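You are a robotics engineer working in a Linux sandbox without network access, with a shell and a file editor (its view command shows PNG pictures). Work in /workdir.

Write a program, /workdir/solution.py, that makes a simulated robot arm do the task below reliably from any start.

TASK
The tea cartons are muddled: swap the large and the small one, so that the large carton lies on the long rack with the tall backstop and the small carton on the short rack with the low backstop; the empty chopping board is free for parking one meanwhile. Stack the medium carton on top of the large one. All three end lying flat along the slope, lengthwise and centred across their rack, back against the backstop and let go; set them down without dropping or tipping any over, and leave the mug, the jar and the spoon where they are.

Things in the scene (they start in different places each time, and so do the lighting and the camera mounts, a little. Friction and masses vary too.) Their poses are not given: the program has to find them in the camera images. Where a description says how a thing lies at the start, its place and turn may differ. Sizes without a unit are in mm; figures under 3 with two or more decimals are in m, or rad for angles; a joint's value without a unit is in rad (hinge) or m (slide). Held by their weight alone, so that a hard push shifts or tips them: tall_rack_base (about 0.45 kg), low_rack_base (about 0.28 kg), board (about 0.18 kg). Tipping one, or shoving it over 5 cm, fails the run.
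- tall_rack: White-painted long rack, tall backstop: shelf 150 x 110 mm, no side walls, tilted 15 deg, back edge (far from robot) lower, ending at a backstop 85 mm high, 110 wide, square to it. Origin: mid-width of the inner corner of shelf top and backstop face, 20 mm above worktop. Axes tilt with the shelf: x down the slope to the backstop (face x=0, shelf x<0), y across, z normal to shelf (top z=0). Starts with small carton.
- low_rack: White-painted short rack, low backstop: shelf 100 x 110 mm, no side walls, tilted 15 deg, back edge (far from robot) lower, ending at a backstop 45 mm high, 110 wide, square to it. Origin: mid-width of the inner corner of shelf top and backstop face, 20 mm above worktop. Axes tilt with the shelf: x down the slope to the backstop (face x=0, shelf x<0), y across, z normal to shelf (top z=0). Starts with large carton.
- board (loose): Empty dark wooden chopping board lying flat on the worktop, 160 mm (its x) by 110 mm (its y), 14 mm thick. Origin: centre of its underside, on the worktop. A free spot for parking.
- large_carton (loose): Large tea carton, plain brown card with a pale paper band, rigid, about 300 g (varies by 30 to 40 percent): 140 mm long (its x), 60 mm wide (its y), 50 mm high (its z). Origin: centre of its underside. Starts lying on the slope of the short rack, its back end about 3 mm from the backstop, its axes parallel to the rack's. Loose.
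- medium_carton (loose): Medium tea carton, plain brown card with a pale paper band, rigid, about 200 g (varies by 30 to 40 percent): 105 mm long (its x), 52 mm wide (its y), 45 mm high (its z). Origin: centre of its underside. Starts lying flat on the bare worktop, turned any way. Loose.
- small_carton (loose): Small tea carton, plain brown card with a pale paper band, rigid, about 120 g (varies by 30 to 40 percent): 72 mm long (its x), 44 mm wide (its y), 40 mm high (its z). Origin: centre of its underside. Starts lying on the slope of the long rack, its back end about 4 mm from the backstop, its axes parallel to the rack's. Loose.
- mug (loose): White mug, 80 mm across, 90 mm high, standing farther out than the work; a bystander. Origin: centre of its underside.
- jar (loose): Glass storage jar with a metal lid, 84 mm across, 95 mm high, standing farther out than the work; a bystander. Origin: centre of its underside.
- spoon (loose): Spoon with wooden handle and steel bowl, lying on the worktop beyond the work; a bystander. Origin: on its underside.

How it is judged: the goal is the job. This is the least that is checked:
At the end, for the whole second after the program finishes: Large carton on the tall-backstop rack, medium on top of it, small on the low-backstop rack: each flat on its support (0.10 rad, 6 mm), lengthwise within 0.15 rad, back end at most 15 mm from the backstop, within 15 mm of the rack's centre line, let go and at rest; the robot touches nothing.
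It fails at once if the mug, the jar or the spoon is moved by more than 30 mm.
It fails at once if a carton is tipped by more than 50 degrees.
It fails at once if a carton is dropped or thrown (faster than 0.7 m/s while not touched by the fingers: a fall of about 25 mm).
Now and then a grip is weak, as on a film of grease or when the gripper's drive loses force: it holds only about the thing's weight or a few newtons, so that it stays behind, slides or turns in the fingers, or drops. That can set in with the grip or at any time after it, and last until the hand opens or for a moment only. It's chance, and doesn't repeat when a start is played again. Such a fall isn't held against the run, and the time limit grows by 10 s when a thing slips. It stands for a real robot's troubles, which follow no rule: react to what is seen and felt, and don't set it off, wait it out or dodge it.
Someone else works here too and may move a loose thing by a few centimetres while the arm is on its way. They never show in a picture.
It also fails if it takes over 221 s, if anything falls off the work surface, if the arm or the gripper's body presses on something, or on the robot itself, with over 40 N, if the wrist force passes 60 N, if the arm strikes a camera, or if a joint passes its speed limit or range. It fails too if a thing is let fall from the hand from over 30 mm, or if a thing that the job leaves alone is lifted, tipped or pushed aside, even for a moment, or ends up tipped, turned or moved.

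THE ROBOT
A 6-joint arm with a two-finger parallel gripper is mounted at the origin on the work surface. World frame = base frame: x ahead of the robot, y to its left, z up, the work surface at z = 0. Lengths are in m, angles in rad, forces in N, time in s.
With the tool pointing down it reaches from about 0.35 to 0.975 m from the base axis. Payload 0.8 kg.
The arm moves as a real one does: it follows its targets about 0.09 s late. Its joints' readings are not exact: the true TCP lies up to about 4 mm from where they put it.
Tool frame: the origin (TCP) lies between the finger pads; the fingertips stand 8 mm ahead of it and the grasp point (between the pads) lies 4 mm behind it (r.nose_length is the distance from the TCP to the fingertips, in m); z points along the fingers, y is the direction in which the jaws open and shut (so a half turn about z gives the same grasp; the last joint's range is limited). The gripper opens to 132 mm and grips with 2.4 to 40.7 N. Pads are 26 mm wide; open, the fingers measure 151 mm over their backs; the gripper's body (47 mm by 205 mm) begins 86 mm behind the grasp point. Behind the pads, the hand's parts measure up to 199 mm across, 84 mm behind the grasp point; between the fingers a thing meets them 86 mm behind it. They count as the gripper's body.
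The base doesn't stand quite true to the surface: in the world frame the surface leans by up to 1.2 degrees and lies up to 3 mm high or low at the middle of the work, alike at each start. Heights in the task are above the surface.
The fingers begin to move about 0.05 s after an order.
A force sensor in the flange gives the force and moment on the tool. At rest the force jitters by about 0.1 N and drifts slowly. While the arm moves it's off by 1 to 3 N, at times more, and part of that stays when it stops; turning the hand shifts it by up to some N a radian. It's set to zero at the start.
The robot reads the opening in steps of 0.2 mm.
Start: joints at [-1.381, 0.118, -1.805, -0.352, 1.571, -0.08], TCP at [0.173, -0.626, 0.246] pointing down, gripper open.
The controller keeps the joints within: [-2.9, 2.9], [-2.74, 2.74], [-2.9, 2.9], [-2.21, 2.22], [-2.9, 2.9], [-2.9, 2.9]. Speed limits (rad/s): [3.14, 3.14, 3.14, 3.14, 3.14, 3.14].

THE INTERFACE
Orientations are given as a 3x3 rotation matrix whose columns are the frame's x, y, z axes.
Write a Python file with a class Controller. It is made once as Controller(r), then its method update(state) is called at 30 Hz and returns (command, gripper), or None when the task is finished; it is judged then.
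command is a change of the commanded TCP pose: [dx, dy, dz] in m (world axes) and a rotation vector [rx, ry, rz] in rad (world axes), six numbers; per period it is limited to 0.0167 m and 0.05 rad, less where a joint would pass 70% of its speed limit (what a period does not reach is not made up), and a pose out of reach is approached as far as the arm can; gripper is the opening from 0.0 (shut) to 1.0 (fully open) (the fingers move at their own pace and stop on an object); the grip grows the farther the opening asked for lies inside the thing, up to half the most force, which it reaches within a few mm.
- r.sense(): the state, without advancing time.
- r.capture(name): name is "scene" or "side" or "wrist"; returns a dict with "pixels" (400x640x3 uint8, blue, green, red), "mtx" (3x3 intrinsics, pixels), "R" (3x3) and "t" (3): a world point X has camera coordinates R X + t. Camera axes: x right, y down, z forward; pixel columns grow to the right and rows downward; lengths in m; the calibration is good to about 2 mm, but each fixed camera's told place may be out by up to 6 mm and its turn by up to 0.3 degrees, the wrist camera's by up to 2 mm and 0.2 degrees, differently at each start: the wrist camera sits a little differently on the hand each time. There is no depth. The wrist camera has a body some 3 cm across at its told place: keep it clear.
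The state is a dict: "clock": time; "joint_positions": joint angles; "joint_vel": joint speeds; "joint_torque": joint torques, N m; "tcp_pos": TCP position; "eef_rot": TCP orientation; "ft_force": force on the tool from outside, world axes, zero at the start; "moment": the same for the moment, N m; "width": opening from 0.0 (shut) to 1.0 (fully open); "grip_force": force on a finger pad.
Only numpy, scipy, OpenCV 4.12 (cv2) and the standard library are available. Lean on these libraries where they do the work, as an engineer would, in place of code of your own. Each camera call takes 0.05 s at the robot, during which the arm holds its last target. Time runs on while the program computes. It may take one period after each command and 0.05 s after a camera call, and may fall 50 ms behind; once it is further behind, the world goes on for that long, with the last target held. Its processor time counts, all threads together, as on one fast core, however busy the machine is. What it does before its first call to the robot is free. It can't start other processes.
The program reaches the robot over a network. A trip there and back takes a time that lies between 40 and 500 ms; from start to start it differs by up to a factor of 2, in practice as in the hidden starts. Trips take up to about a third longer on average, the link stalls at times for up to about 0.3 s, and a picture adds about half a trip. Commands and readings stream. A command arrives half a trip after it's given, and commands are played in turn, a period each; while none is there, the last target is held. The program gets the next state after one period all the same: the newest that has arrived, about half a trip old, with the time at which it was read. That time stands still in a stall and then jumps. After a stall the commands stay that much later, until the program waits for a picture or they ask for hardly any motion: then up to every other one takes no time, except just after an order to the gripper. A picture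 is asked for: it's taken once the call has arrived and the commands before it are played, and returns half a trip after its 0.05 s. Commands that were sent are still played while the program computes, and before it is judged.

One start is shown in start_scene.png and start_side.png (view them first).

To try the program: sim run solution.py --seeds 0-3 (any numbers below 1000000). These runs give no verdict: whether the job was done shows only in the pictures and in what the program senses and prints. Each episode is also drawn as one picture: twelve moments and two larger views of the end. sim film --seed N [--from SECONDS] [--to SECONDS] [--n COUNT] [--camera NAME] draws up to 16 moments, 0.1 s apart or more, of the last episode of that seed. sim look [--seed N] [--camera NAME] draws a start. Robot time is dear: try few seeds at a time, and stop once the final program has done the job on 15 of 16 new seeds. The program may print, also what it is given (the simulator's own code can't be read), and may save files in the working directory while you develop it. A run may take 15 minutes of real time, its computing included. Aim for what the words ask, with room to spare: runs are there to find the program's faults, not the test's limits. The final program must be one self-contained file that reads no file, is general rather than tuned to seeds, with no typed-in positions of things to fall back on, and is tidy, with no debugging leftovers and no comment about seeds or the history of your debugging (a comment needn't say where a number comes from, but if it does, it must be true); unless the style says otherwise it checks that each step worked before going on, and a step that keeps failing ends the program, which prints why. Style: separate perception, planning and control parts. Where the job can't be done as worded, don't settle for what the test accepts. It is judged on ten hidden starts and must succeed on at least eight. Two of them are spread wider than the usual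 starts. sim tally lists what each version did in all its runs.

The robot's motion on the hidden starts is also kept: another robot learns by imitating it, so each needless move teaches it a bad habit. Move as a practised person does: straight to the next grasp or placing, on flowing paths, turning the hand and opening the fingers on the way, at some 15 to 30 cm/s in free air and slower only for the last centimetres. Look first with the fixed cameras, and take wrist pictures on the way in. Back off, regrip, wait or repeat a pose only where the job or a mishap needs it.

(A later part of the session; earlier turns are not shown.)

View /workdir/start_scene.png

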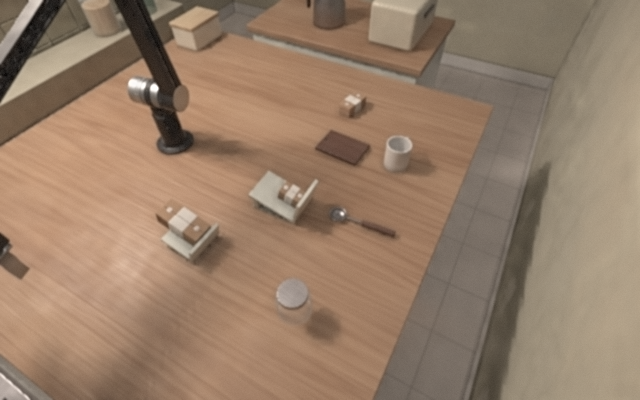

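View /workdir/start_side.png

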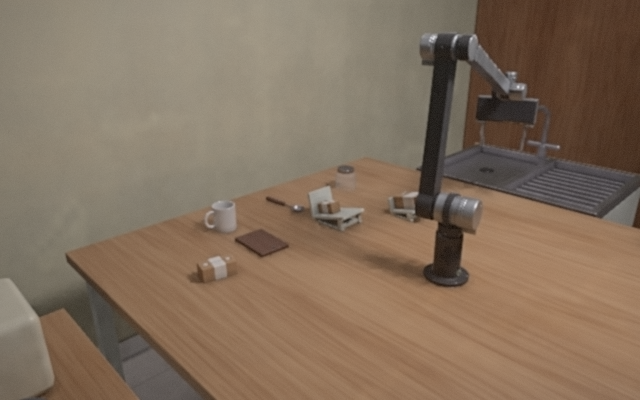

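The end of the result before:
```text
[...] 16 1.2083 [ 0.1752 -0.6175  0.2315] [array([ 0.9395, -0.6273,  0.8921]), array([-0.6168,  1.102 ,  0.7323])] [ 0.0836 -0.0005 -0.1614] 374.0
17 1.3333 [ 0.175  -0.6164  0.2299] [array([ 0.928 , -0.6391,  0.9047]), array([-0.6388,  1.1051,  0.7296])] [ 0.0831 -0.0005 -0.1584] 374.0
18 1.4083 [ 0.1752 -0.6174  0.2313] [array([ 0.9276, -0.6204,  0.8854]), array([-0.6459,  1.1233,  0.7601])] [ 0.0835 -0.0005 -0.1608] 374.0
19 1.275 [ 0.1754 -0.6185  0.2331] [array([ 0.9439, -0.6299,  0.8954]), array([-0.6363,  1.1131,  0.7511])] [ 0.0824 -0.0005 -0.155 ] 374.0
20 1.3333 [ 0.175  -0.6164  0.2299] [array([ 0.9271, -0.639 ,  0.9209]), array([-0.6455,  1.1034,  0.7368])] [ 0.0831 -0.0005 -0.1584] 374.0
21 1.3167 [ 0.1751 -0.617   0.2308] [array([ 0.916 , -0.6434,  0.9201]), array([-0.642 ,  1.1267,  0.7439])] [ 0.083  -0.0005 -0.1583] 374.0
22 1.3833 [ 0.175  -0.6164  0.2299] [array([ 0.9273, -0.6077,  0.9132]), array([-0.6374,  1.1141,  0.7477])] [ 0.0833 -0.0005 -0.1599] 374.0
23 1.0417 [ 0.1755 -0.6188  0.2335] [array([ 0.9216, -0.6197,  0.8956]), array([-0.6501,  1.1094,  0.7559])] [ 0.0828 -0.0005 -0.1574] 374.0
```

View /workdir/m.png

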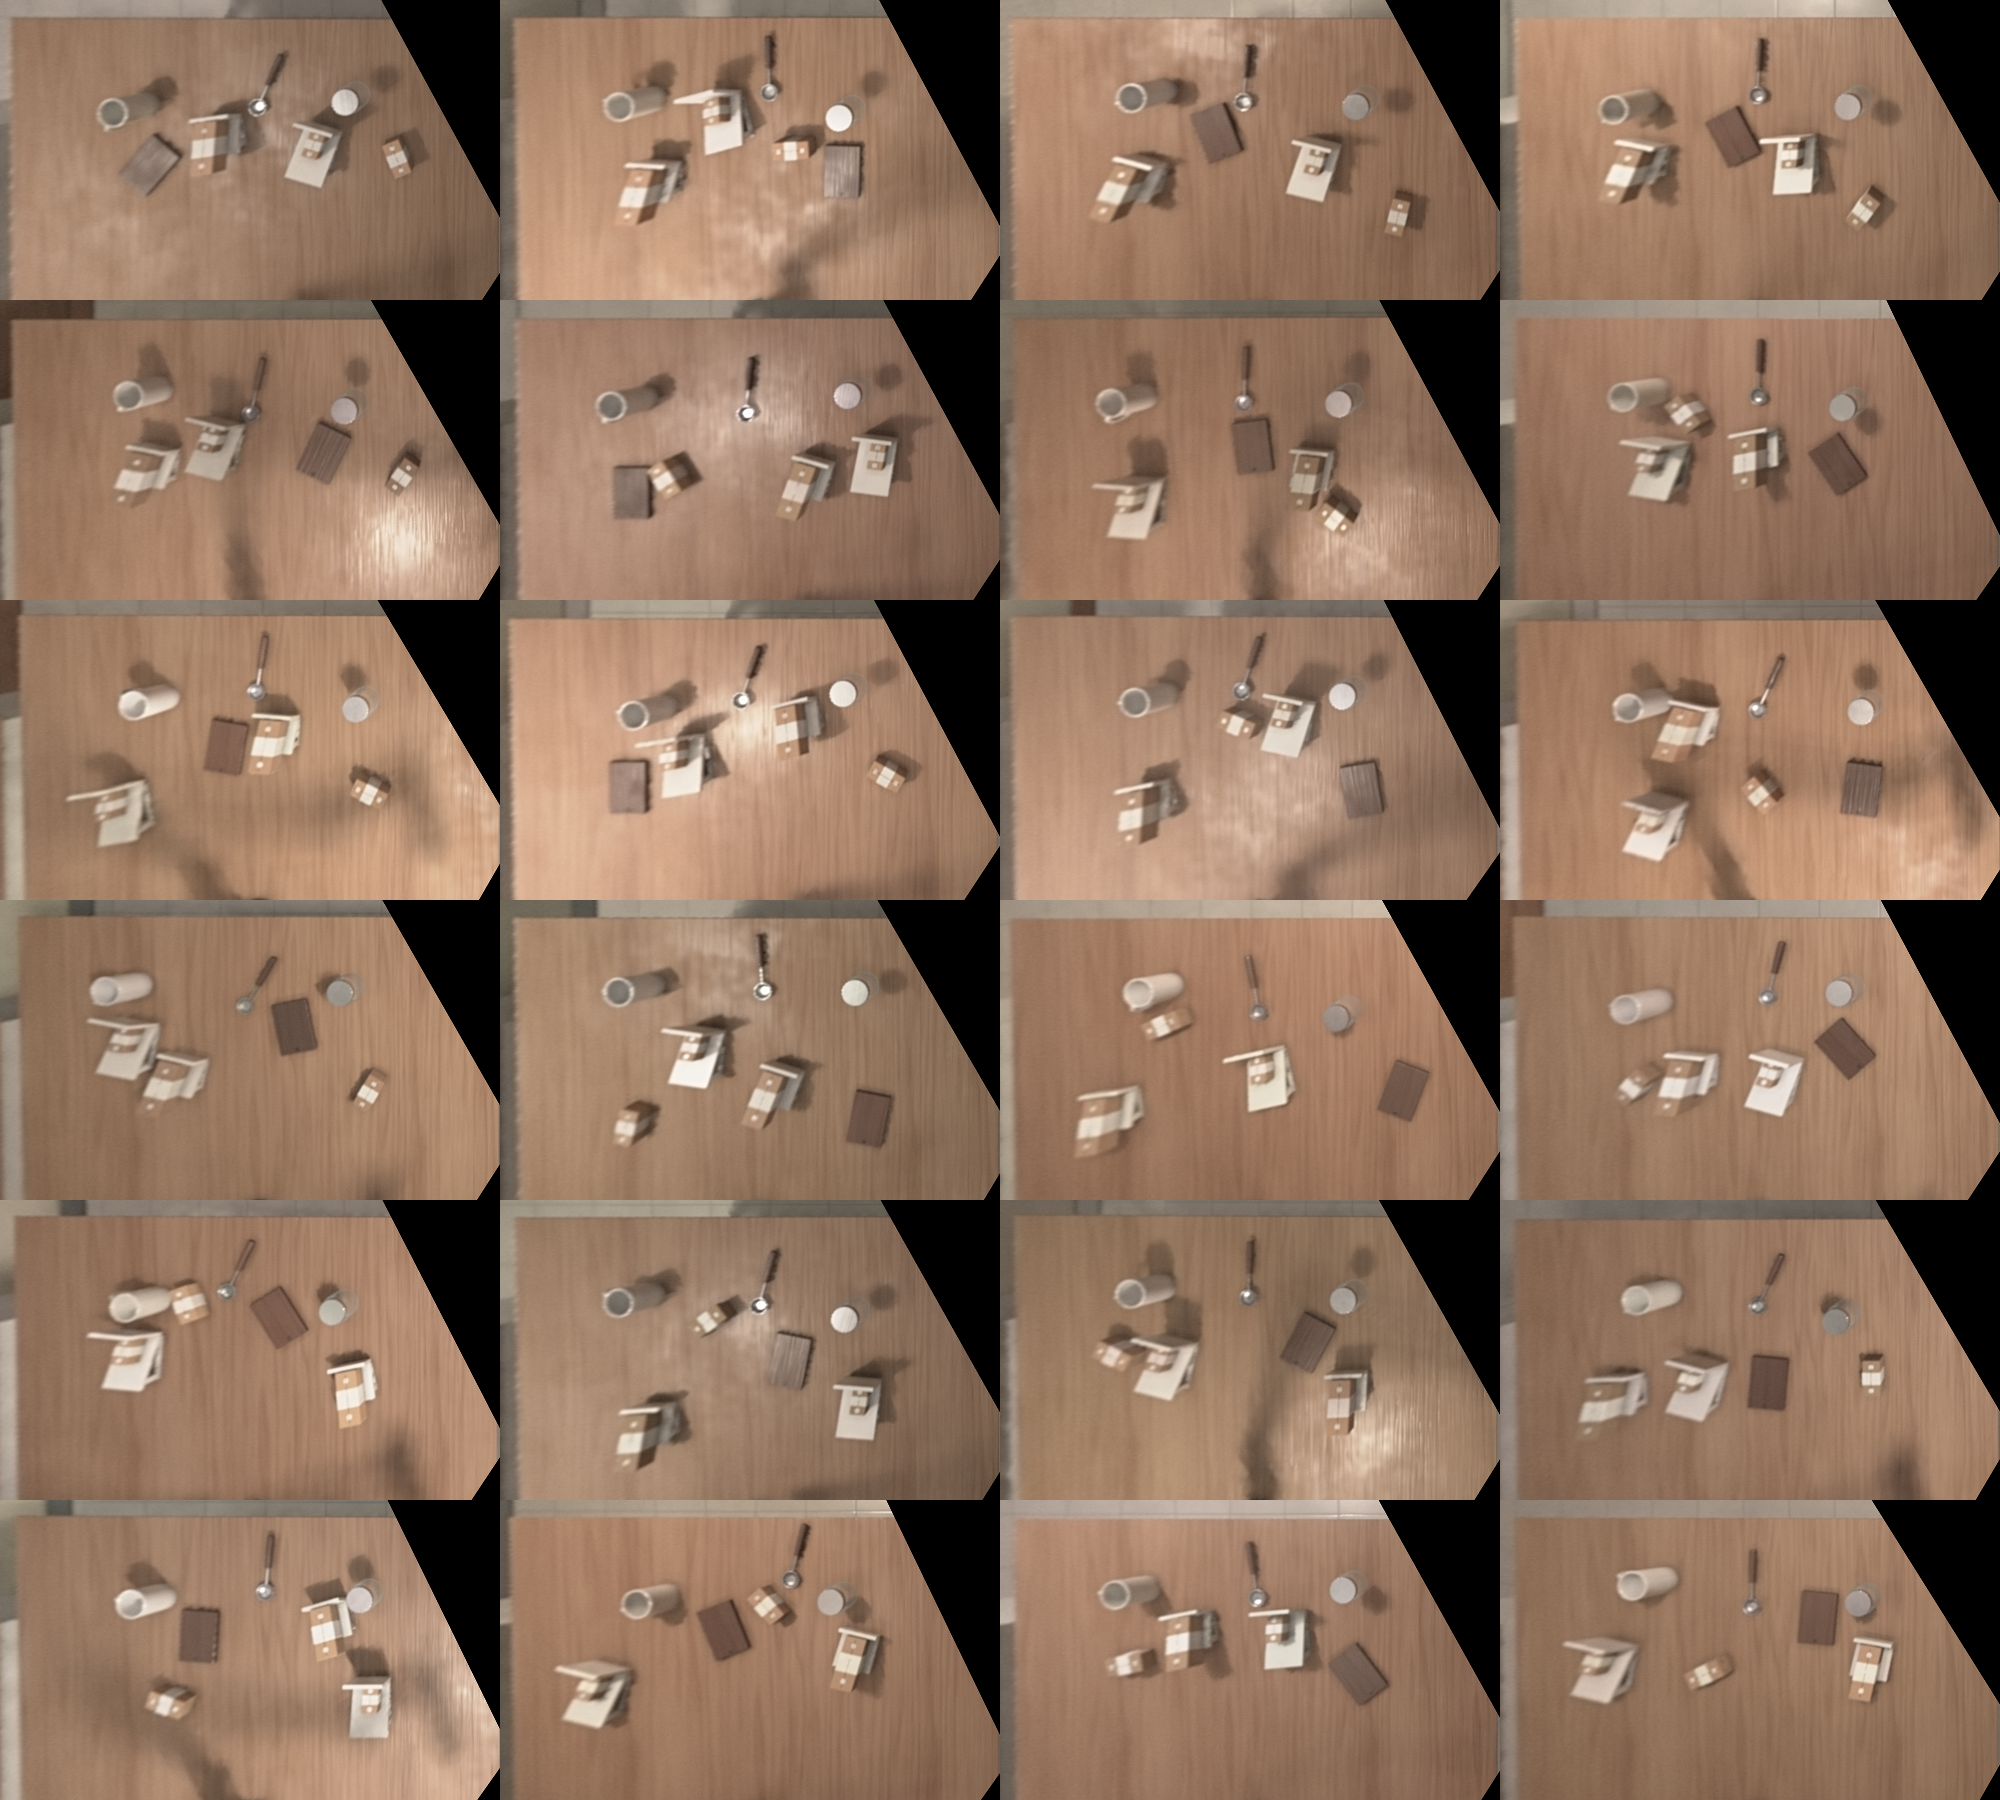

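```bash
cd /workdir; cat > probe1.py <<'E'
import pickle,time,os,numpy as np
from scipy.spatial.transform import Rotation as Ro
def tool(yaw,tilt=0): return (Ro.from_euler('ZY',[yaw,tilt])).as_matrix()@np.diag([1,-1,-1.])
class Controller:
    def __init__(s,r):
        s.r=r; s.st=r.sense(); s.p=s.st['tcp_pos'].copy(); s.R=s.st['eef_rot'].copy(); s.g=1.0
        print(s.st)
        s.log=[];s.pics=[];s.gen=s.run()
    def move(s,p,R,T):
        p0=s.p.copy();R0=s.R.copy();rv=Ro.from_matrix(R@R0.T).as_rotvec();n=int(T*30);a0=0
        for i in range(1,n+1):
            u=i/n;a=u**3*(10-15*u+6*u*u)
            s.p=p0+a*(np.array(p)-p0);s.R=Ro.from_rotvec(a*rv).as_matrix()@R0
            yield np.r_[(a-a0)*(np.array(p)-p0),(a-a0)*rv];a0=a
    def wait(s,T):
        for i in range(int(T*30)): yield np.zeros(6)
    def run(s):
        yield from s.wait(3)
        for p,R,T in [((0.53,-0.44,0.2),tool(0),2.5),((0.53,-0.44,0.12),tool(0),1),((0.57,-0.19,0.2),tool(-.2,.26),1.5),((0.58,0.08,0.2),tool(0,.26),1.5),((0.5,0.3,0.2),tool(0),1.5)]:
            yield from s.move(p,R,T)
            yield from s.wait(1.5)
            s.pics.append((s.r.capture('wrist'),s.r.sense()))
        s.g=0.5
        yield from s.wait(1.5)
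        s.pics.append((s.r.capture('wrist'),s.r.sense()))
        pickle.dump((s.log,s.pics),open('/workdir/data/p1.pkl','wb'))
    def update(s,st):
        s.st=st;s.log.append((st,s.p.copy(),s.R.copy()))
        c=next(s.gen,None)
        return None if c is None else (c,s.g)
E
sim run probe1.py --seeds 0; python3 -c "import matplotlib; print('mpl')"
python3 - <<'E'
import pickle,cv2,numpy as np
from scipy.spatial.transform import Rotation as Ro
np.set_printoptions(precision=1,suppress=True,linewidth=200)
log,pics=pickle.load(open('/workdir/data/p1.pkl','rb'))
a=[cv2.resize(p[0]['pixels'],None,fx=1.5,fy=1.5,interpolation=cv2.INTER_CUBIC) for p in pics]
cv2.imwrite('/workdir/m.png',np.vstack([np.hstack(a[i:i+2]) for i in (0,2,4)]))
for i,(st,p,R) in list(enumerate(log))[::3]:
    print(i,st['clock'],p*1e3,(st['tcp_pos']-p)*1e3,Ro.from_matrix(st['eef_rot']@R.T).as_rotvec()*1e3,st['ft_force'],round(st['width'],3))
E
```

View /workdir/m.png

```text
seed 0: ran (24.87 s)
  peaks (forces smoothed over 0.04 s; joint_speed as a share of its limit): {'wrist_N': 2.83, 'joint_speed': 0.23}
  printed:
    {'clock': 0.0, 'joint_positions': array([-1.37549161,  0.12514035, -1.81620985, -0.3391368 ,  1.57064   ,
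           -0.07999412]), 'joint_vel': array([ 0.0023068 , -0.02761413,  0.09131003, -0.09951222, -0.00340072,
            0.00075221]), 'joint_torque': array([-9.73964085e-02, -1.21103818e+01,  1.04353157e+01, -1.74719846e+00,
           -5.45445575e-03,  2.42547239e-03]), 'tcp_pos': array([ 0.17514466, -0.61855322,  0.2329703 ]), 'eef_rot': array([[ 0.271739  , -0.9623507 , -0.00624932],
           [-0.96186107, -0.27180065,  0.03078439],
           [-0.03132395, -0.00235434, -0.99950651]]), 'ft_force': array([0., 0., 0.]), 'moment': array([-6.82960168e-05, -9.60946776e-04,  5.81286698e-04]), 'grip_force': 0.0, 'width': 1.0000377814719659}
seed 0 drawn, picture: /workdir/pics/film_25_0.png
1 run
0 0.0 [ 175.1 -618.6  233. ] [0. 0. 0.] [0. 0. 0.] [0. 0. 0.] 1.0
3 0.0 [ 175.1 -618.6  233. ] [0. 0. 0.] [0. 0. 0.] [0. 0. 0.] 1.0
6 0.0 [ 175.1 -618.6  233. ] [0. 0. 0.] [0. 0. 0.] [0. 0. 0.] 1.0
9 0.0917 [ 175.1 -618.6  233. ] [-0.3  1.5 -2.2] [ 5.7  1.  -0. ] [-0.3  0.4 -0.8] 1.0
12 0.2333 [ 175.1 -618.6  233. ] [ 0.4 -0.8  1.4] [-3.1 -1.5 -0.1] [-0.6 -0.3  0.3] 1.0
15 0.325 [ 175.1 -618.6  233. ] [-0.4  2.9 -4.2] [10.8  1.3 -0.1] [-0.4  1.  -2.4] 1.0
18 0.4167 [ 175.1 -618.6  233. ] [ 0.3 -0.2  0.4] [-0.8 -1.1 -0. ] [-0.6  0.1 -0.1] 1.0
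21 0.5083 [ 175.1 -618.6  233. ] [-0.2  2.  -2.9] [ 7.5  0.6 -0.1] [-0.7  1.  -2. ] 1.0
24 0.5917 [ 175.1 -618.6  233. ] [-0.   1.3 -1.8] [ 4.8 -0.  -0. ] [-0.8  1.  -2.2] 1.0
27 0.6917 [ 175.1 -618.6  233. ] [ 0.1  0.9 -1.2] [ 3.4 -0.4 -0.1] [-0.9  0.7 -0.8] 1.0
30 0.7833 [ 175.1 -618.6  233. ] [-0.1  1.9 -2.7] [ 7.   0.2 -0.1] [-1.   1.4 -1.8] 1.0
33 0.9083 [ 175.1 -618.6  233. ] [-0.   1.6 -2.2] [ 5.9 -0.  -0. ] [-0.3  0.3 -1.9] 1.0
36 1.025 [ 175.1 -618.6  233. ] [ 0.2  0.2 -0.1] [ 0.6 -1.  -0.1] [ 0.9  0.7 -0.4] 1.0
39 1.1083 [ 175.1 -618.6  233. ] [-0.   1.4 -1.9] [ 5.2 -0.2 -0.1] [-0.1  0.9 -1.7] 1.0
42 1.2 [ 175.1 -618.6  233. ] [-0.   1.4 -2. ] [ 5.2 -0.1 -0.1] [ 0.4  1.3 -1.9] 1.0
45 1.3417 [ 175.1 -618.6  233. ] [-0.2  2.4 -3.4] [ 8.8  0.6 -0.1] [-0.4  0.9 -2.7] 1.0
48 1.4333 [ 175.1 -618.6  233. ] [ 0.2  0.3 -0.3] [ 1.  -1.  -0.1] [-0.1  0.  -0.3] 1.0
51 1.525 [ 175.1 -618.6  233. ] [-0.1  1.7 -2.4] [ 6.4  0.1 -0.1] [-0.6  0.9 -1.2] 1.0
54 1.5833 [ 175.1 -618.6  233. ] [-0.2  2.1 -3.1] [ 8.   0.4 -0.1] [-0.1  1.3 -2. ] 1.0
57 1.6667 [ 175.1 -618.6  233. ] [ 0.3 -0.   0.2] [-0.2 -1.2 -0.1] [ 0.2  0.6 -0.5] 1.0
60 1.7583 [ 175.1 -618.6  233. ] [-0.2  2.3 -3.3] [ 8.6  0.5 -0. ] [-0.1  1.2 -2.9] 1.0
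63 1.9417 [ 175.1 -618.6  233. ] [-0.1  1.9 -2.7] [ 7.   0.3 -0. ] [ 0.2  1.  -2. ] 1.0
66 2.025 [ 175.1 -618.6  233. ] [ 0.1  1.  -1.4] [ 3.7 -0.4 -0.1] [ 0.   1.  -1.6] 1.0
69 2.1417 [ 175.1 -618.6  233. ] [-0.1  1.7 -2.5] [ 6.5  0.1 -0.1] [-0.4  1.3 -1.9] 1.0
72 2.2167 [ 175.1 -618.6  233. ] [-0.   1.4 -1.9] [ 5.1 -0.2 -0.1] [-1.1  0.5 -1.6] 1.0
75 2.3 [ 175.1 -618.6  233. ] [ 0.2  0.5 -0.6] [ 1.9 -0.8 -0.1] [-0.6  1.  -0.4] 1.0
78 2.3833 [ 175.1 -618.6  233. ] [-0.1  2.  -2.9] [ 7.6  0.4 -0.1] [-0.5  0.7 -2.6] 1.0
81 2.4833 [ 175.1 -618.6  233. ] [ 0.2  0.3 -0.3] [ 1.1 -0.9 -0. ] [-0.2  0.2 -0.5] 1.0
84 2.6167 [ 175.1 -618.6  233. ] [-0.   1.5 -2.1] [ 5.6 -0.  -0.1] [-0.1  0.8 -1.6] 1.0
87 2.675 [ 175.1 -618.6  233. ] [ 0.2  0.4 -0.4] [ 1.4 -0.9 -0.1] [-0.2  0.7 -0.6] 1.0
90 2.775 [ 175.1 -618.6  233. ] [-0.1  1.9 -2.7] [ 7.1  0.3 -0.1] [-0.2  1.  -2.3] 1.0
93 2.9167 [ 175.4 -618.4  233. ] [-0.1  0.7 -1. ] [ 2.9 -0.6 -0.8] [ 0.2  0.7 -1. ] 1.0
96 2.975 [ 176.8 -617.7  232.8] [-1.7  1.  -2.4] [ 6.9  0.4 -5.9] [-0.2  0.9 -1.8] 1.0
99 3.075 [ 180.2 -616.   232.5] [-4.9 -2.  -0.2] [  2.4  -0.4 -18.6] [ 0.3  0.7 -0.7] 1.0
102 3.175 [ 186.4 -612.9  231.9] [-11.4  -3.9  -1.4] [  7.2   1.1 -41.2] [-0.3  0.7 -1.9] 1.0
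105 3.3167 [ 195.7 -608.2  231.1] [-20.4  -9.6   0.9] [  4.1   1.  -75.1] [-0.2  0.2 -0.7] 1.0
108 3.4417 [ 208.2 -601.9  229.9] [-33.1 -15.5   1.4] [   6.3    2.3 -120.8] [-0.6  0.8 -1.1] 1.0
111 3.5417 [ 224.  -594.   228.4] [-48.5 -24.9   4.1] [   1.    2. -175.] [-0.5  0.8 -1.5] 1.0
114 3.6083 [ 242.8 -584.5  226.7] [-67.1 -34.1   5.8] [   0.8    4.6 -238.1] [-0.7  0.9 -2.8] 1.0
117 3.675 [ 264.2 -573.8  224.7] [-87.4 -45.8  10.8] [  -6.     4.5 -307.8] [-1.1  0.7 -1.6] 1.0
120 3.8167 [ 287.8 -561.9  222.5] [-106.   -57.2   19.1] [ -20.3    6.8 -362.6] [-1.6  0.  -1.6] 1.0
123 3.9333 [ 313.  -549.2  220.2] [-108.1  -64.3   26.7] [ -21.6  -19.5 -400.5] [-1.5  0.9 -1.7] 1.0
126 4.025 [ 339.3 -536.   217.7] [-121.1  -70.3   28.4] [ -25.1  -10.1 -441.4] [-1.9  1.3 -1.2] 1.0
129 4.1083 [ 365.9 -522.6  215.3] [-132.8  -75.3   28.1] [ -19.8  -10.4 -484.1] [-1.6  0.3 -1.2] 1.0
132 4.2333 [ 392.1 -509.4  212.8] [-132.5  -75.8   28.8] [ -20.4  -12.3 -483.7] [-3.  -0.6 -1. ] 1.0
135 4.3083 [ 417.4 -496.7  210.5] [-140.5  -79.7   29.4] [ -18.8  -12.2 -512.3] [-3.5  0.4 -2. ] 1.0
138 4.375 [ 441.  -484.8  208.3] [-147.8  -83.1   30.3] [ -16.5  -13.3 -539. ] [-4.6  1.4 -1.5] 1.0
141 4.5333 [ 462.4 -474.   206.3] [-128.   -73.4   33.1] [ -20.4  -22.5 -469.8] [-4.3  1.  -2. ] 1.0
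144 4.5833 [ 481.2 -464.6  204.5] [-133.6  -76.    34.2] [ -19.4  -24.3 -491.3] [-4.7 -0.5 -1.1] 1.0
147 4.6833 [ 496.9 -456.7  203.1] [-124.3  -68.3   29.8] [ -12.4  -21.5 -453.1] [-6.2 -2.3 -1.1] 1.0
150 4.8083 [ 509.4 -450.3  201.9] [-105.4  -55.6   24.2] [  -6.2  -19.  -380. ] [-6.7 -1.8 -2. ] 1.0
153 4.9167 [ 518.7 -445.7  201. ] [-86.7 -45.5  22.8] [  -5.8  -21.4 -314.3] [-6.3 -1.4 -1.2] 1.0
156 5.0167 [ 524.9 -442.6  200.5] [-67.2 -34.2  21.5] [   3.4  -31.4 -251.2] [-6.5 -2.2 -1.8] 1.0
159 5.1167 [ 528.4 -440.8  200.1] [-53.8 -27.9  19.8] [  -5.5  -23.3 -191.5] [-8.8 -2.6 -2. ] 1.0
162 5.15 [ 529.8 -440.1  200. ] [-49.3 -25.6  19.4] [  -4.5  -24.7 -175.4] [-9.7 -3.  -2.3] 1.0
165 5.25 [ 530. -440.  200.] [-32.7 -16.6  18.1] [  -1.1  -29.3 -117.6] [-8.3 -4.4 -1.3] 1.0
168 5.4167 [ 530. -440.  200.] [-13.6  -9.1  16.1] [  0.5 -33.7 -50.3] [-8.7 -3.1 -2.3] 1.0
171 5.4667 [ 530. -440.  200.] [-10.5  -8.6  15.5] [ -1.7 -31.6 -37.1] [-8.8 -3.  -1.5] 1.0
174 5.6167 [ 530. -440.  200.] [-4.  -7.4 14. ] [ -1.2 -31.7 -13.3] [-8.9 -3.2 -1.4] 1.0
177 5.7 [ 530. -440.  200.] [-2.7 -7.6 13.6] [ -1.7 -31.4  -8. ] [-8.6 -3.7 -1.8] 1.0
180 5.7417 [ 530. -440.  200.] [-2.4 -7.7 13.5] [ -1.9 -31.2  -6.8] [-8.2 -3.6 -1.4] 1.0
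183 5.9167 [ 530. -440.  200.] [-3.6 -9.5 13.4] [ -8.3 -25.   -6. ] [-8.3 -3.9 -1.5] 1.0
186 6.0417 [ 530. -440.  200.] [-3.  -9.  13.4] [ -5.8 -27.5  -6.1] [-8.5 -3.5 -1.5] 1.0
189 6.1167 [ 530. -440.  200.] [-2.8 -8.8 13.4] [ -4.9 -28.5  -6. ] [-8.6 -3.2 -2. ] 1.0
192 6.175 [ 530. -440.  200.] [-2.6 -8.7 13.4] [ -4.2 -29.2  -6.1] [-8.5 -3.2 -1.7] 1.0
195 6.3417 [ 530. -440.  200.] [-2.4 -8.4 13.4] [ -3.2 -30.2  -6. ] [-8.3 -3.3 -2. ] 1.0
198 6.4333 [ 530. -440.  200.] [-2.3 -8.3 13.4] [ -2.8 -30.6  -6. ] [-8.5 -3.4 -1.8] 1.0
201 6.5333 [ 530. -440.  200.] [-2.3 -8.3 13.4] [ -2.7 -30.7  -6. ] [-8.5 -3.4 -1.6] 1.0
204 6.5917 [ 530. -440.  200.] [-2.3 -8.3 13.4] [ -2.5 -30.8  -6. ] [-8.5 -3.2 -1.8] 1.0
207 6.7167 [ 530. -440.  200.] [-1.9 -7.9 13.4] [ -2.3 -31.1  -5.4] [-8.5 -3.3 -1.8] 1.0
210 6.825 [ 530. -440.  200.] [-1.8 -7.8 13.4] [ -2.3 -31.   -5.1] [-8.6 -3.2 -1.8] 1.0
213 7.5333 [ 530.  -440.   199.3] [-1.7 -7.7 14.2] [ -2.5 -31.3  -4.9] [-8.5 -3.3 -1.9] 1.0
216 7.6333 [ 530.  -440.   195.4] [-1.7 -7.7 18.1] [ -2.4 -31.2  -4.9] [-8.4 -3.4 -1.8] 1.0
219 7.675 [ 530. -440.  187.] [-1.7 -7.7 26.5] [ -2.5 -31.3  -4.9] [-8.5 -3.3 -1.9] 1.0
222 7.775 [ 530.  -440.   174.6] [-1.7 -7.7 38.9] [ -2.5 -31.3  -4.9] [-8.3 -3.2 -2. ] 1.0
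225 7.95 [ 530. -440.  160.] [-1.6 -7.8 53.5] [ -2.8 -31.6  -4.9] [-8.5 -3.1 -1.9] 1.0
228 8.05 [ 530.  -440.   145.4] [-0.7 -8.7 67.6] [ -5.2 -33.9  -4.8] [-8.4 -2.9 -1.8] 1.0
231 8.125 [ 530. -440.  133.] [  0.7 -10.1  78.4] [ -8.4 -37.2  -4.8] [-9.  -3.2 -1.3] 1.0
234 8.25 [ 530.  -440.   124.6] [  1.6 -11.   76.4] [-11.1 -40.2  -4.8] [-8.2 -4.2 -0.7] 1.0
237 8.3417 [ 530.  -440.   120.7] [-0.3 -9.1 63.8] [ -4.8 -33.8  -4.9] [-8.9 -3.9 -0.9] 1.0
240 8.4417 [ 530. -440.  120.] [-0.9 -8.5 48.4] [ -3.2 -31.9  -4.9] [-8.9 -3.8 -1.6] 1.0
243 8.5333 [ 530. -440.  120.] [-1.2 -8.3 36.7] [ -2.8 -31.   -4.9] [-8.5 -2.7 -2. ] 1.0
246 8.6333 [ 530. -440.  120.] [-1.2 -8.2 25.8] [ -2.8 -31.8  -4.9] [-8.4 -4.3 -2.2] 1.0
249 8.7333 [ 530. -440.  120.] [-1.9 -7.4 16.9] [ -0.5 -29.9  -5. ] [-7.8 -3.2 -1.8] 1.0
252 8.8417 [ 530. -440.  120.] [-1.7 -7.7 14.2] [ -1.9 -30.9  -5. ] [-8.7 -3.3 -1.7] 1.0
255 8.8917 [ 530. -440.  120.] [-1.3 -8.  14.4] [ -3.  -32.4  -4.9] [-8.6 -3.4 -1.4] 1.0
258 8.9917 [ 530. -440.  120.] [-1.3 -8.  14.3] [ -3.1 -32.5  -4.9] [-8.6 -3.6 -1.2] 1.0
261 9.1417 [ 530. -440.  120.] [-1.4 -7.8 14. ] [ -2.8 -32.2  -4.9] [-8.8 -3.5 -1.4] 1.0
264 9.2417 [ 530. -440.  120.] [-1.5 -7.8 13.9] [ -2.7 -32.   -4.9] [-8.9 -3.7 -1.4] 1.0
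267 9.3333 [ 530. -440.  120.] [-1.6 -7.7 13.8] [ -2.7 -31.8  -4.9] [-8.6 -3.5 -1.4] 1.0
270 9.4333 [ 530. -440.  120.] [-1.6 -7.7 13.8] [ -2.7 -31.9  -4.9] [-8.6 -3.7 -1.4] 1.0
273 9.5417 [ 530. -440.  120.] [-1.6 -7.7 13.8] [ -2.6 -31.8  -4.9] [-8.5 -3.6 -1.6] 1.0
276 9.65 [ 530. -440.  120.] [-1.5 -7.7 13.7] [ -2.6 -31.8  -4.9] [-8.6 -4.1 -1.2] 1.0
279 9.7417 [ 530. -440.  120.] [-1.7 -7.7 13.2] [ -2.1 -31.   -4.9] [-8.8 -3.8 -1.6] 1.0
282 9.8417 [ 530. -440.  120.] [-1.6 -7.7 13.3] [ -2.1 -31.4  -4.9] [-8.3 -3.9 -1.2] 1.0
285 9.875 [ 530. -440.  120.] [-1.6 -7.7 13.3] [ -2.2 -31.4  -4.9] [-8.4 -3.7 -1.3] 1.0
288 10.5667 [ 530.1 -439.3  120.2] [-1.8 -8.3 13. ] [ -2.  -31.8  -4.7] [-8.6 -3.6 -1.5] 1.0
291 10.6667 [ 530.8 -435.2  121.5] [ -2.4 -12.5  11.7] [ -2.7 -36.3  -1.3] [-8.2 -3.5 -1.2] 1.0
294 10.775 [ 532.3 -425.5  124.6] [ -4.  -22.1   8.6] [ -3.7 -46.1   6.3] [-8.5 -3.4 -1.3] 1.0
297 10.8417 [ 534.9 -409.5  129.7] [ -6.5 -38.1   3.5] [ -5.7 -62.8  19.1] [-8.4 -3.4 -1.2] 1.0
300 10.9333 [ 538.4 -387.5  136.8] [-10.  -60.1  -3.6] [ -8.3 -85.5  36.6] [-8.4 -3.5 -1.5] 1.0
303 11.0833 [ 542.7 -360.6  145.4] [-15.2 -86.1 -13.3] [  -9.6 -109.5   51.2] [-8.5 -4.1 -1.9] 1.0
306 11.2083 [ 547.5 -330.6  155. ] [ -24.8 -111.2  -24.5] [  -6.8 -124.1   56.6] [-8.9 -3.1 -2.6] 1.0
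309 11.2917 [ 552.5 -299.4  165. ] [ -25.7 -135.6  -29.3] [ -11.9 -158.5   78.8] [-8.8 -4.4 -1.3] 1.0
312 11.3917 [ 557.3 -269.4  174.6] [ -29.1 -152.5  -33.9] [ -22.1 -166.   104.1] [-9.4 -5.  -2. ] 1.0
315 11.5 [ 561.6 -242.5  183.2] [ -27.6 -154.   -34.4] [ -19.7 -174.5  108.7] [-8.7 -4.1 -3. ] 1.0
318 11.6 [ 565.1 -220.5  190.3] [ -24.9 -147.4  -32.2] [ -14.5 -175.7  105. ] [-9.1 -3.7 -0.9] 1.0
321 11.6917 [ 567.7 -204.5  195.4] [ -22.3 -135.2  -28.4] [ -12.2 -165.4   96.7] [-8.6 -4.5  0.2] 1.0
324 11.7917 [ 569.2 -194.8  198.5] [ -19.8 -111.9  -23.6] [  -6.9 -141.7   80.6] [-8.7 -3.6 -0.2] 1.0
327 11.9 [ 569.9 -190.7  199.8] [-17.5 -79.7 -19.3] [   1.6 -104.    61.5] [-7.7 -3.3 -1. ] 1.0
330 12.0083 [ 570. -190.  200.] [-10.4 -46.8  -9.9] [  5.8 -78.   47.6] [-7.7 -2.3 -0.7] 1.0
333 12.1083 [ 570. -190.  200.] [ -8.6 -29.   -2.7] [ -1.3 -52.   31.9] [-7.8 -2.8  0.4] 1.0
336 12.2083 [ 570. -190.  200.] [ -5.5 -11.8   1.9] [  7.  -39.2  18.9] [-7.5 -2.2  0.6] 1.0
339 12.2833 [ 570. -190.  200.] [-4.7 -5.6  4.6] [  4.6 -30.1  11.5] [-7.8 -1.8 -0.1] 1.0
342 12.375 [ 570. -190.  200.] [-3.3 -4.1  8.3] [ -1.2 -27.3   4.5] [-8.  -2.   0.1] 1.0
345 12.475 [ 570. -190.  200.] [-2.5 -5.1 10.9] [ -5.6 -27.7   0.4] [-7.8 -2.1  0.6] 1.0
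348 12.6 [ 570. -190.  200.] [-2.4 -6.4 11.9] [ -7.4 -27.9  -2.2] [-7.3 -1.9  0.2] 1.0
351 12.7083 [ 570. -190.  200.] [-2.  -6.6 12.6] [ -7.9 -29.   -2.7] [-7.6 -2.   0.1] 1.0
354 12.7917 [ 570. -190.  200.] [-1.9 -6.9 12.9] [ -8.8 -29.1  -2.9] [-7.5 -1.7 -0.1] 1.0
357 12.8833 [ 570. -190.  200.] [-1.8 -7.1 13. ] [ -8.8 -29.4  -3.4] [-7.7 -1.9  0.2] 1.0
360 12.9417 [ 570. -190.  200.] [-1.9 -7.4 13.1] [ -9.2 -29.4  -3.9] [-7.6 -2.3  0.1] 1.0
363 13.0417 [ 570. -190.  200.] [-1.9 -7.7 13.2] [ -9.2 -29.6  -4.3] [-7.5 -2.2  0.3] 1.0
366 13.2 [ 570. -190.  200.] [-1.9 -7.9 13.5] [ -9.5 -29.9  -4.7] [-7.6 -2.1  0.3] 1.0
369 13.275 [ 570. -190.  200.] [-1.9 -8.  13.7] [ -9.8 -30.4  -4.8] [-7.7 -2.4 -0.2] 1.0
372 13.3833 [ 570. -190.  200.] [-2.  -8.  13.6] [ -9.8 -30.1  -4.8] [-7.9 -2.3 -0.1] 1.0
375 13.4833 [ 570. -190.  200.] [-2.  -8.  13.7] [ -9.9 -30.3  -4.9] [-8.3 -2.   0. ] 1.0
378 14.1083 [ 570.  -189.3  200. ] [-2.  -8.7 13.7] [ -9.9 -30.2  -5.4] [-8.  -2.   0.1] 1.0
381 14.2333 [ 570.2 -184.8  200. ] [ -2.2 -13.2  13.7] [ -9.8 -30.3  -8.8] [-8.1 -2.1  0.2] 1.0
384 14.3333 [ 570.6 -174.4  200. ] [ -2.6 -23.6  13.7] [ -9.7 -30.2 -16.5] [-8.  -2.1  0. ] 1.0
387 14.4333 [ 571.2 -157.1  200. ] [ -3.2 -40.9  13.7] [ -9.5 -30.4 -29.3] [-7.9 -2.5 -0.2] 1.0
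390 14.55 [ 572.1 -133.3  200. ] [ -4.2 -64.6  13.7] [ -9.3 -30.3 -47.5] [-8.  -2.3 -0. ] 1.0
393 14.6417 [ 573.2 -104.3  200. ] [ -5.2 -93.5  15. ] [-10.3 -32.3 -71.3] [-7.7 -2.5 -0.6] 1.0
396 14.75 [574.4 -71.8 200. ] [  -6.  -125.5   18.1] [-18.8 -35.5 -95.9] [-7.7 -3.3 -0.1] 1.0
399 14.85 [575.6 -38.2 200. ] [  -5.3 -145.    18.8] [ -14.9  -38.5 -111.3] [-7.9 -3.  -0.3] 1.0
402 14.9333 [576.8  -5.7 200. ] [  -6.  -157.2   16.7] [  -6.9  -36.1 -120.6] [-7.9 -2.8 -0.3] 1.0
405 15.025 [577.9  23.3 200. ] [  -6.2 -162.2   16. ] [  -6.1  -34.9 -123.1] [-8.6 -3.4 -0.4] 1.0
408 15.125 [578.8  47.1 200. ] [  -5.7 -156.6   16.5] [  -9.   -35.3 -116.8] [-8.8 -2.7  0.2] 1.0
411 15.2417 [579.4  64.4 200. ] [  -3.8 -135.1   16.5] [  0.2 -37.2 -98. ] [-7.3 -1.9 -0.5] 1.0
414 15.3417 [579.8  74.8 200. ] [  -3.4 -116.    16.6] [ -2.4 -37.1 -82.7] [-8.8 -3.6 -0.9] 1.0
417 15.4333 [580.   79.3 200. ] [ -2.7 -93.2  16.7] [ -2.8 -37.4 -67.2] [-8.1 -3.6 -0.2] 1.0
420 15.5333 [580.  80. 200.] [ -2.8 -63.6  16.6] [ -0.8 -37.2 -45.1] [-8.8 -3.7 -0.1] 1.0
423 15.5667 [580.  80. 200.] [ -3.2 -53.7  16.5] [  0.3 -36.9 -37.1] [-7.8 -3.7  0.1] 1.0
426 15.6417 [580.  80. 200.] [ -4.5 -32.7  16.5] [  7.2 -36.5 -20.9] [-7.4 -2.3 -0.1] 1.0
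429 15.7667 [580.  80. 200.] [ -5.8 -16.   14.7] [ -4.8 -32.9  -4.3] [-8.5 -3.6 -0.1] 1.0
432 15.95 [580.  80. 200.] [-3.6 -5.9 14.2] [ -1.2 -32.5  -1.5] [-8.4 -3.1  0.2] 1.0
435 16.0167 [580.  80. 200.] [-3.1 -6.1 14. ] [ -1.9 -32.   -2.4] [-8.7 -3.4  0.2] 1.0
438 16.1167 [580.  80. 200.] [-2.6 -7.5 13.6] [ -6.2 -31.5  -2.3] [-8.7 -3.4  0.2] 1.0
441 16.225 [580.  80. 200.] [-2.2 -8.9 13.4] [-12.1 -31.4  -0.9] [-8.5 -3.6  0.2] 1.0
444 16.325 [580.  80. 200.] [-2.1 -7.9 13.4] [ -7.4 -31.1  -2.3] [-9.  -3.5  0.3] 1.0
447 16.4 [580.  80. 200.] [-2.1 -7.8 13.4] [ -5.9 -31.1  -3.1] [-9.2 -3.6  0.1] 1.0
450 16.525 [580.  80. 200.] [-2.  -8.3 13.4] [ -6.3 -31.1  -3.8] [-8.5 -3.3  0.1] 1.0
453 16.65 [580.  80. 200.] [-1.9 -8.2 13.4] [ -5.  -31.1  -4.4] [-8.6 -3.2  0. ] 1.0
456 16.75 [580.  80. 200.] [-1.9 -8.2 13.4] [ -4.5 -31.1  -4.7] [-8.7 -3.  -0. ] 1.0
459 16.85 [580.  80. 200.] [-1.9 -8.2 13.4] [ -4.2 -31.1  -4.8] [-8.6 -3.1  0. ] 1.0
462 16.95 [580.  80. 200.] [-1.9 -8.1 13.4] [ -4.  -31.1  -4.9] [-8.5 -3.4 -0.1] 1.0
465 17.0083 [580.  80. 200.] [-1.9 -8.1 13.4] [ -3.9 -31.1  -4.9] [-8.4 -3.4 -0.1] 1.0
468 17.7083 [579.8  80.6 200. ] [-1.7 -8.6 13.4] [ -3.6 -30.4  -5. ] [-8.7 -3.6 -0.2] 1.0
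471 17.8167 [578.5  84.2 200. ] [ -0.4 -12.3  13.4] [ -3.6 -26.1  -5. ] [-8.7 -3.5 -0. ] 1.0
474 17.9167 [575.4  92.7 200. ] [  2.7 -20.8  13.4] [ -3.6 -16.   -5.1] [-8.6 -3.4 -0.1] 1.0
477 17.9417 [570.3 106.8 200. ] [  7.8 -34.9  13.4] [-3.6  0.6 -5.1] [-8.6 -3.5 -0.1] 1.0
480 18.0417 [563.2 126.2 200. ] [ 14.9 -54.2  13.4] [-3.5 23.5 -5.1] [-8.5 -3.4 -0.1] 1.0
483 18.2083 [554.6 149.8 200. ] [ 24.1 -77.5  13.6] [ -3.5  48.8 -10.7] [-9.5 -3.7 -0.5] 1.0
486 18.3 [545.  176.3 200. ] [  34.7 -103.6   15. ] [ -6.3  67.7 -20.2] [-7.3 -5.1  0.5] 1.0
489 18.35 [535.  203.7 200. ] [  42.6 -126.2   15. ] [ -8.7  96.2 -22.3] [-8.4 -4.6  0.9] 1.0
492 18.45 [525.4 230.2 200. ] [  47.6 -138.2   13.9] [ -3.2 121.  -13.7] [-8.6 -3.3  0. ] 1.0
495 18.5833 [516.8 253.8 200. ] [  48.  -144.3   13.7] [-12.9 121.7 -16.6] [-8.4 -4.8 -0.2] 1.0
498 18.6917 [509.7 273.2 200. ] [  44.9 -133.    14.1] [  4.8 117.4 -14.4] [-8.4 -3.4 -0.7] 1.0
501 18.8083 [504.6 287.3 200. ] [  38.9 -117.4   14.2] [  0.   97.6 -13.2] [-7.6 -1.9 -0.3] 1.0
504 18.9083 [501.5 295.8 200. ] [ 32.3 -99.6  14.3] [ -4.9  74.5 -12.5] [-7.9 -4.2 -0.8] 1.0
507 19.0 [500.2 299.4 200. ] [ 24.2 -77.4  14.4] [  0.8  52.2 -11.4] [-9.  -4.6 -1.1] 1.0
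510 19.0583 [500. 300. 200.] [ 18.7 -62.8  14.4] [-0.8 35.8 -8.7] [-8.9 -4.  -1. ] 1.0
513 19.1583 [500. 300. 200.] [  8.7 -37.5  14.3] [-0.5 11.1 -0.2] [-9.7 -3.3 -0.7] 1.0
516 19.3167 [500. 300. 200.] [  0.5 -15.6  14.3] [ -3.  -17.8   1.3] [-8.5 -4.3 -1.7] 1.0
519 19.4083 [500. 300. 200.] [-3.6 -5.4 14.5] [ 12.4 -20.2   1.1] [-8.9 -2.2 -1.7] 1.0
522 19.5167 [500. 300. 200.] [-2.8 -6.2 14.6] [  2.2 -29.7  -2.8] [-8.2 -3.4 -1.3] 1.0
525 19.6 [500. 300. 200.] [-2.6 -6.4 14.5] [  1.6 -30.9  -4.2] [-7.9 -3.  -1.5] 1.0
528 19.6583 [500. 300. 200.] [-2.5 -6.7 14.5] [  0.2 -31.7  -4.3] [-8.4 -2.9 -1.2] 1.0
531 19.8083 [500. 300. 200.] [-2.4 -6.9 14.4] [ -0.5 -32.   -4.5] [-8.2 -3.2 -1.4] 1.0
534 19.8917 [500. 300. 200.] [-2.4 -7.  14.3] [ -0.9 -32.2  -4.5] [-8.5 -3.2 -1.3] 1.0
537 19.9917 [500. 300. 200.] [-2.4 -7.1 14.3] [ -1.1 -32.3  -4.5] [-8.3 -3.2 -1.3] 1.0
540 20.1083 [500. 300. 200.] [-2.4 -7.1 14.3] [ -1.3 -32.3  -4.5] [-8.3 -3.3 -1.3] 1.0
543 20.1833 [500. 300. 200.] [-2.2 -7.4 14.3] [ -1.4 -32.5  -5. ] [-8.4 -3.3 -1.4] 1.0
546 20.2833 [500. 300. 200.] [-2.  -7.8 14.3] [ -1.6 -32.5  -5.7] [-8.7 -3.7 -1.5] 1.0
549 20.4083 [500. 300. 200.] [-1.8 -8.1 14.3] [ -1.5 -32.5  -6.3] [-8.7 -3.4 -1.6] 1.0
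552 20.4917 [500. 300. 200.] [-1.8 -8.1 14.3] [ -1.5 -32.5  -6.4] [-8.5 -3.6 -1.8] 1.0
555 20.6167 [500. 300. 200.] [-1.8 -8.2 14.3] [ -1.5 -32.5  -6.5] [-8.2 -3.5 -1.8] 1.0
558 21.35 [500. 300. 200.] [-1.7 -8.2 13.5] [ -2.3 -31.3  -6.1] [-8.7 -3.3 -1.4] 1.0
561 21.4083 [500. 300. 200.] [-1.7 -8.3 13.4] [ -2.4 -31.2  -6.1] [-8.8 -2.9 -1.2] 1.0
564 21.5083 [500. 300. 200.] [-1.7 -8.2 13.5] [ -2.3 -31.3  -6.1] [-8.7 -3.  -1.5] 1.0
567 21.65 [500. 300. 200.] [-1.7 -8.3 13.4] [ -2.4 -31.2  -6.1] [-8.5 -2.9 -1.6] 1.0
570 21.75 [500. 300. 200.] [-1.7 -8.3 13.5] [ -2.3 -31.3  -6.1] [-8.5 -2.8 -1.8] 0.903
573 21.825 [500. 300. 200.] [-1.7 -8.3 13.4] [ -2.4 -31.2  -6.1] [-8.3 -3.1 -1.6] 0.793
576 21.85 [500. 300. 200.] [-1.7 -8.3 13.5] [ -2.4 -31.2  -6.1] [-8.2 -3.1 -1.5] 0.756
579 21.95 [500. 300. 200.] [-1.7 -8.2 13.5] [ -2.3 -31.3  -6.1] [-8.5 -3.2 -1.6] 0.6
582 22.1167 [500. 300. 200.] [-1.7 -8.3 13.5] [ -2.3 -31.3  -6.1] [-8.4 -3.3 -1.5] 0.503
585 22.15 [500. 300. 200.] [-1.7 -8.3 13.5] [ -2.4 -31.3  -6.1] [-8.7 -3.1 -1.7] 0.502
588 22.3333 [500. 300. 200.] [-1.7 -8.3 13.5] [ -2.3 -31.3  -6.1] [-8.5 -3.1 -1.5] 0.501
591 22.4417 [500. 300. 200.] [-1.7 -8.3 13.5] [ -2.4 -31.2  -6.1] [-8.4 -3.  -1.6] 0.499
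594 22.55 [500. 300. 200.] [-1.7 -8.2 13.5] [ -2.3 -31.2  -6.1] [-8.6 -3.2 -1.8] 0.499
597 22.65 [500. 300. 200.] [-1.7 -8.3 13.5] [ -2.4 -31.2  -6.1] [-8.6 -3.3 -1.5] 0.499
600 22.725 [500. 300. 200.] [-1.7 -8.3 13.5] [ -2.3 -31.3  -6.1] [-8.6 -3.4 -1.8] 0.499
Traceback (most recent call last):
  File "<string>", line 1, in <module>
    import matplotlib; print('mpl')
    ^^^^^^^^^^^^^^^^^
ModuleNotFoundError: No module named 'matplotlib'
```

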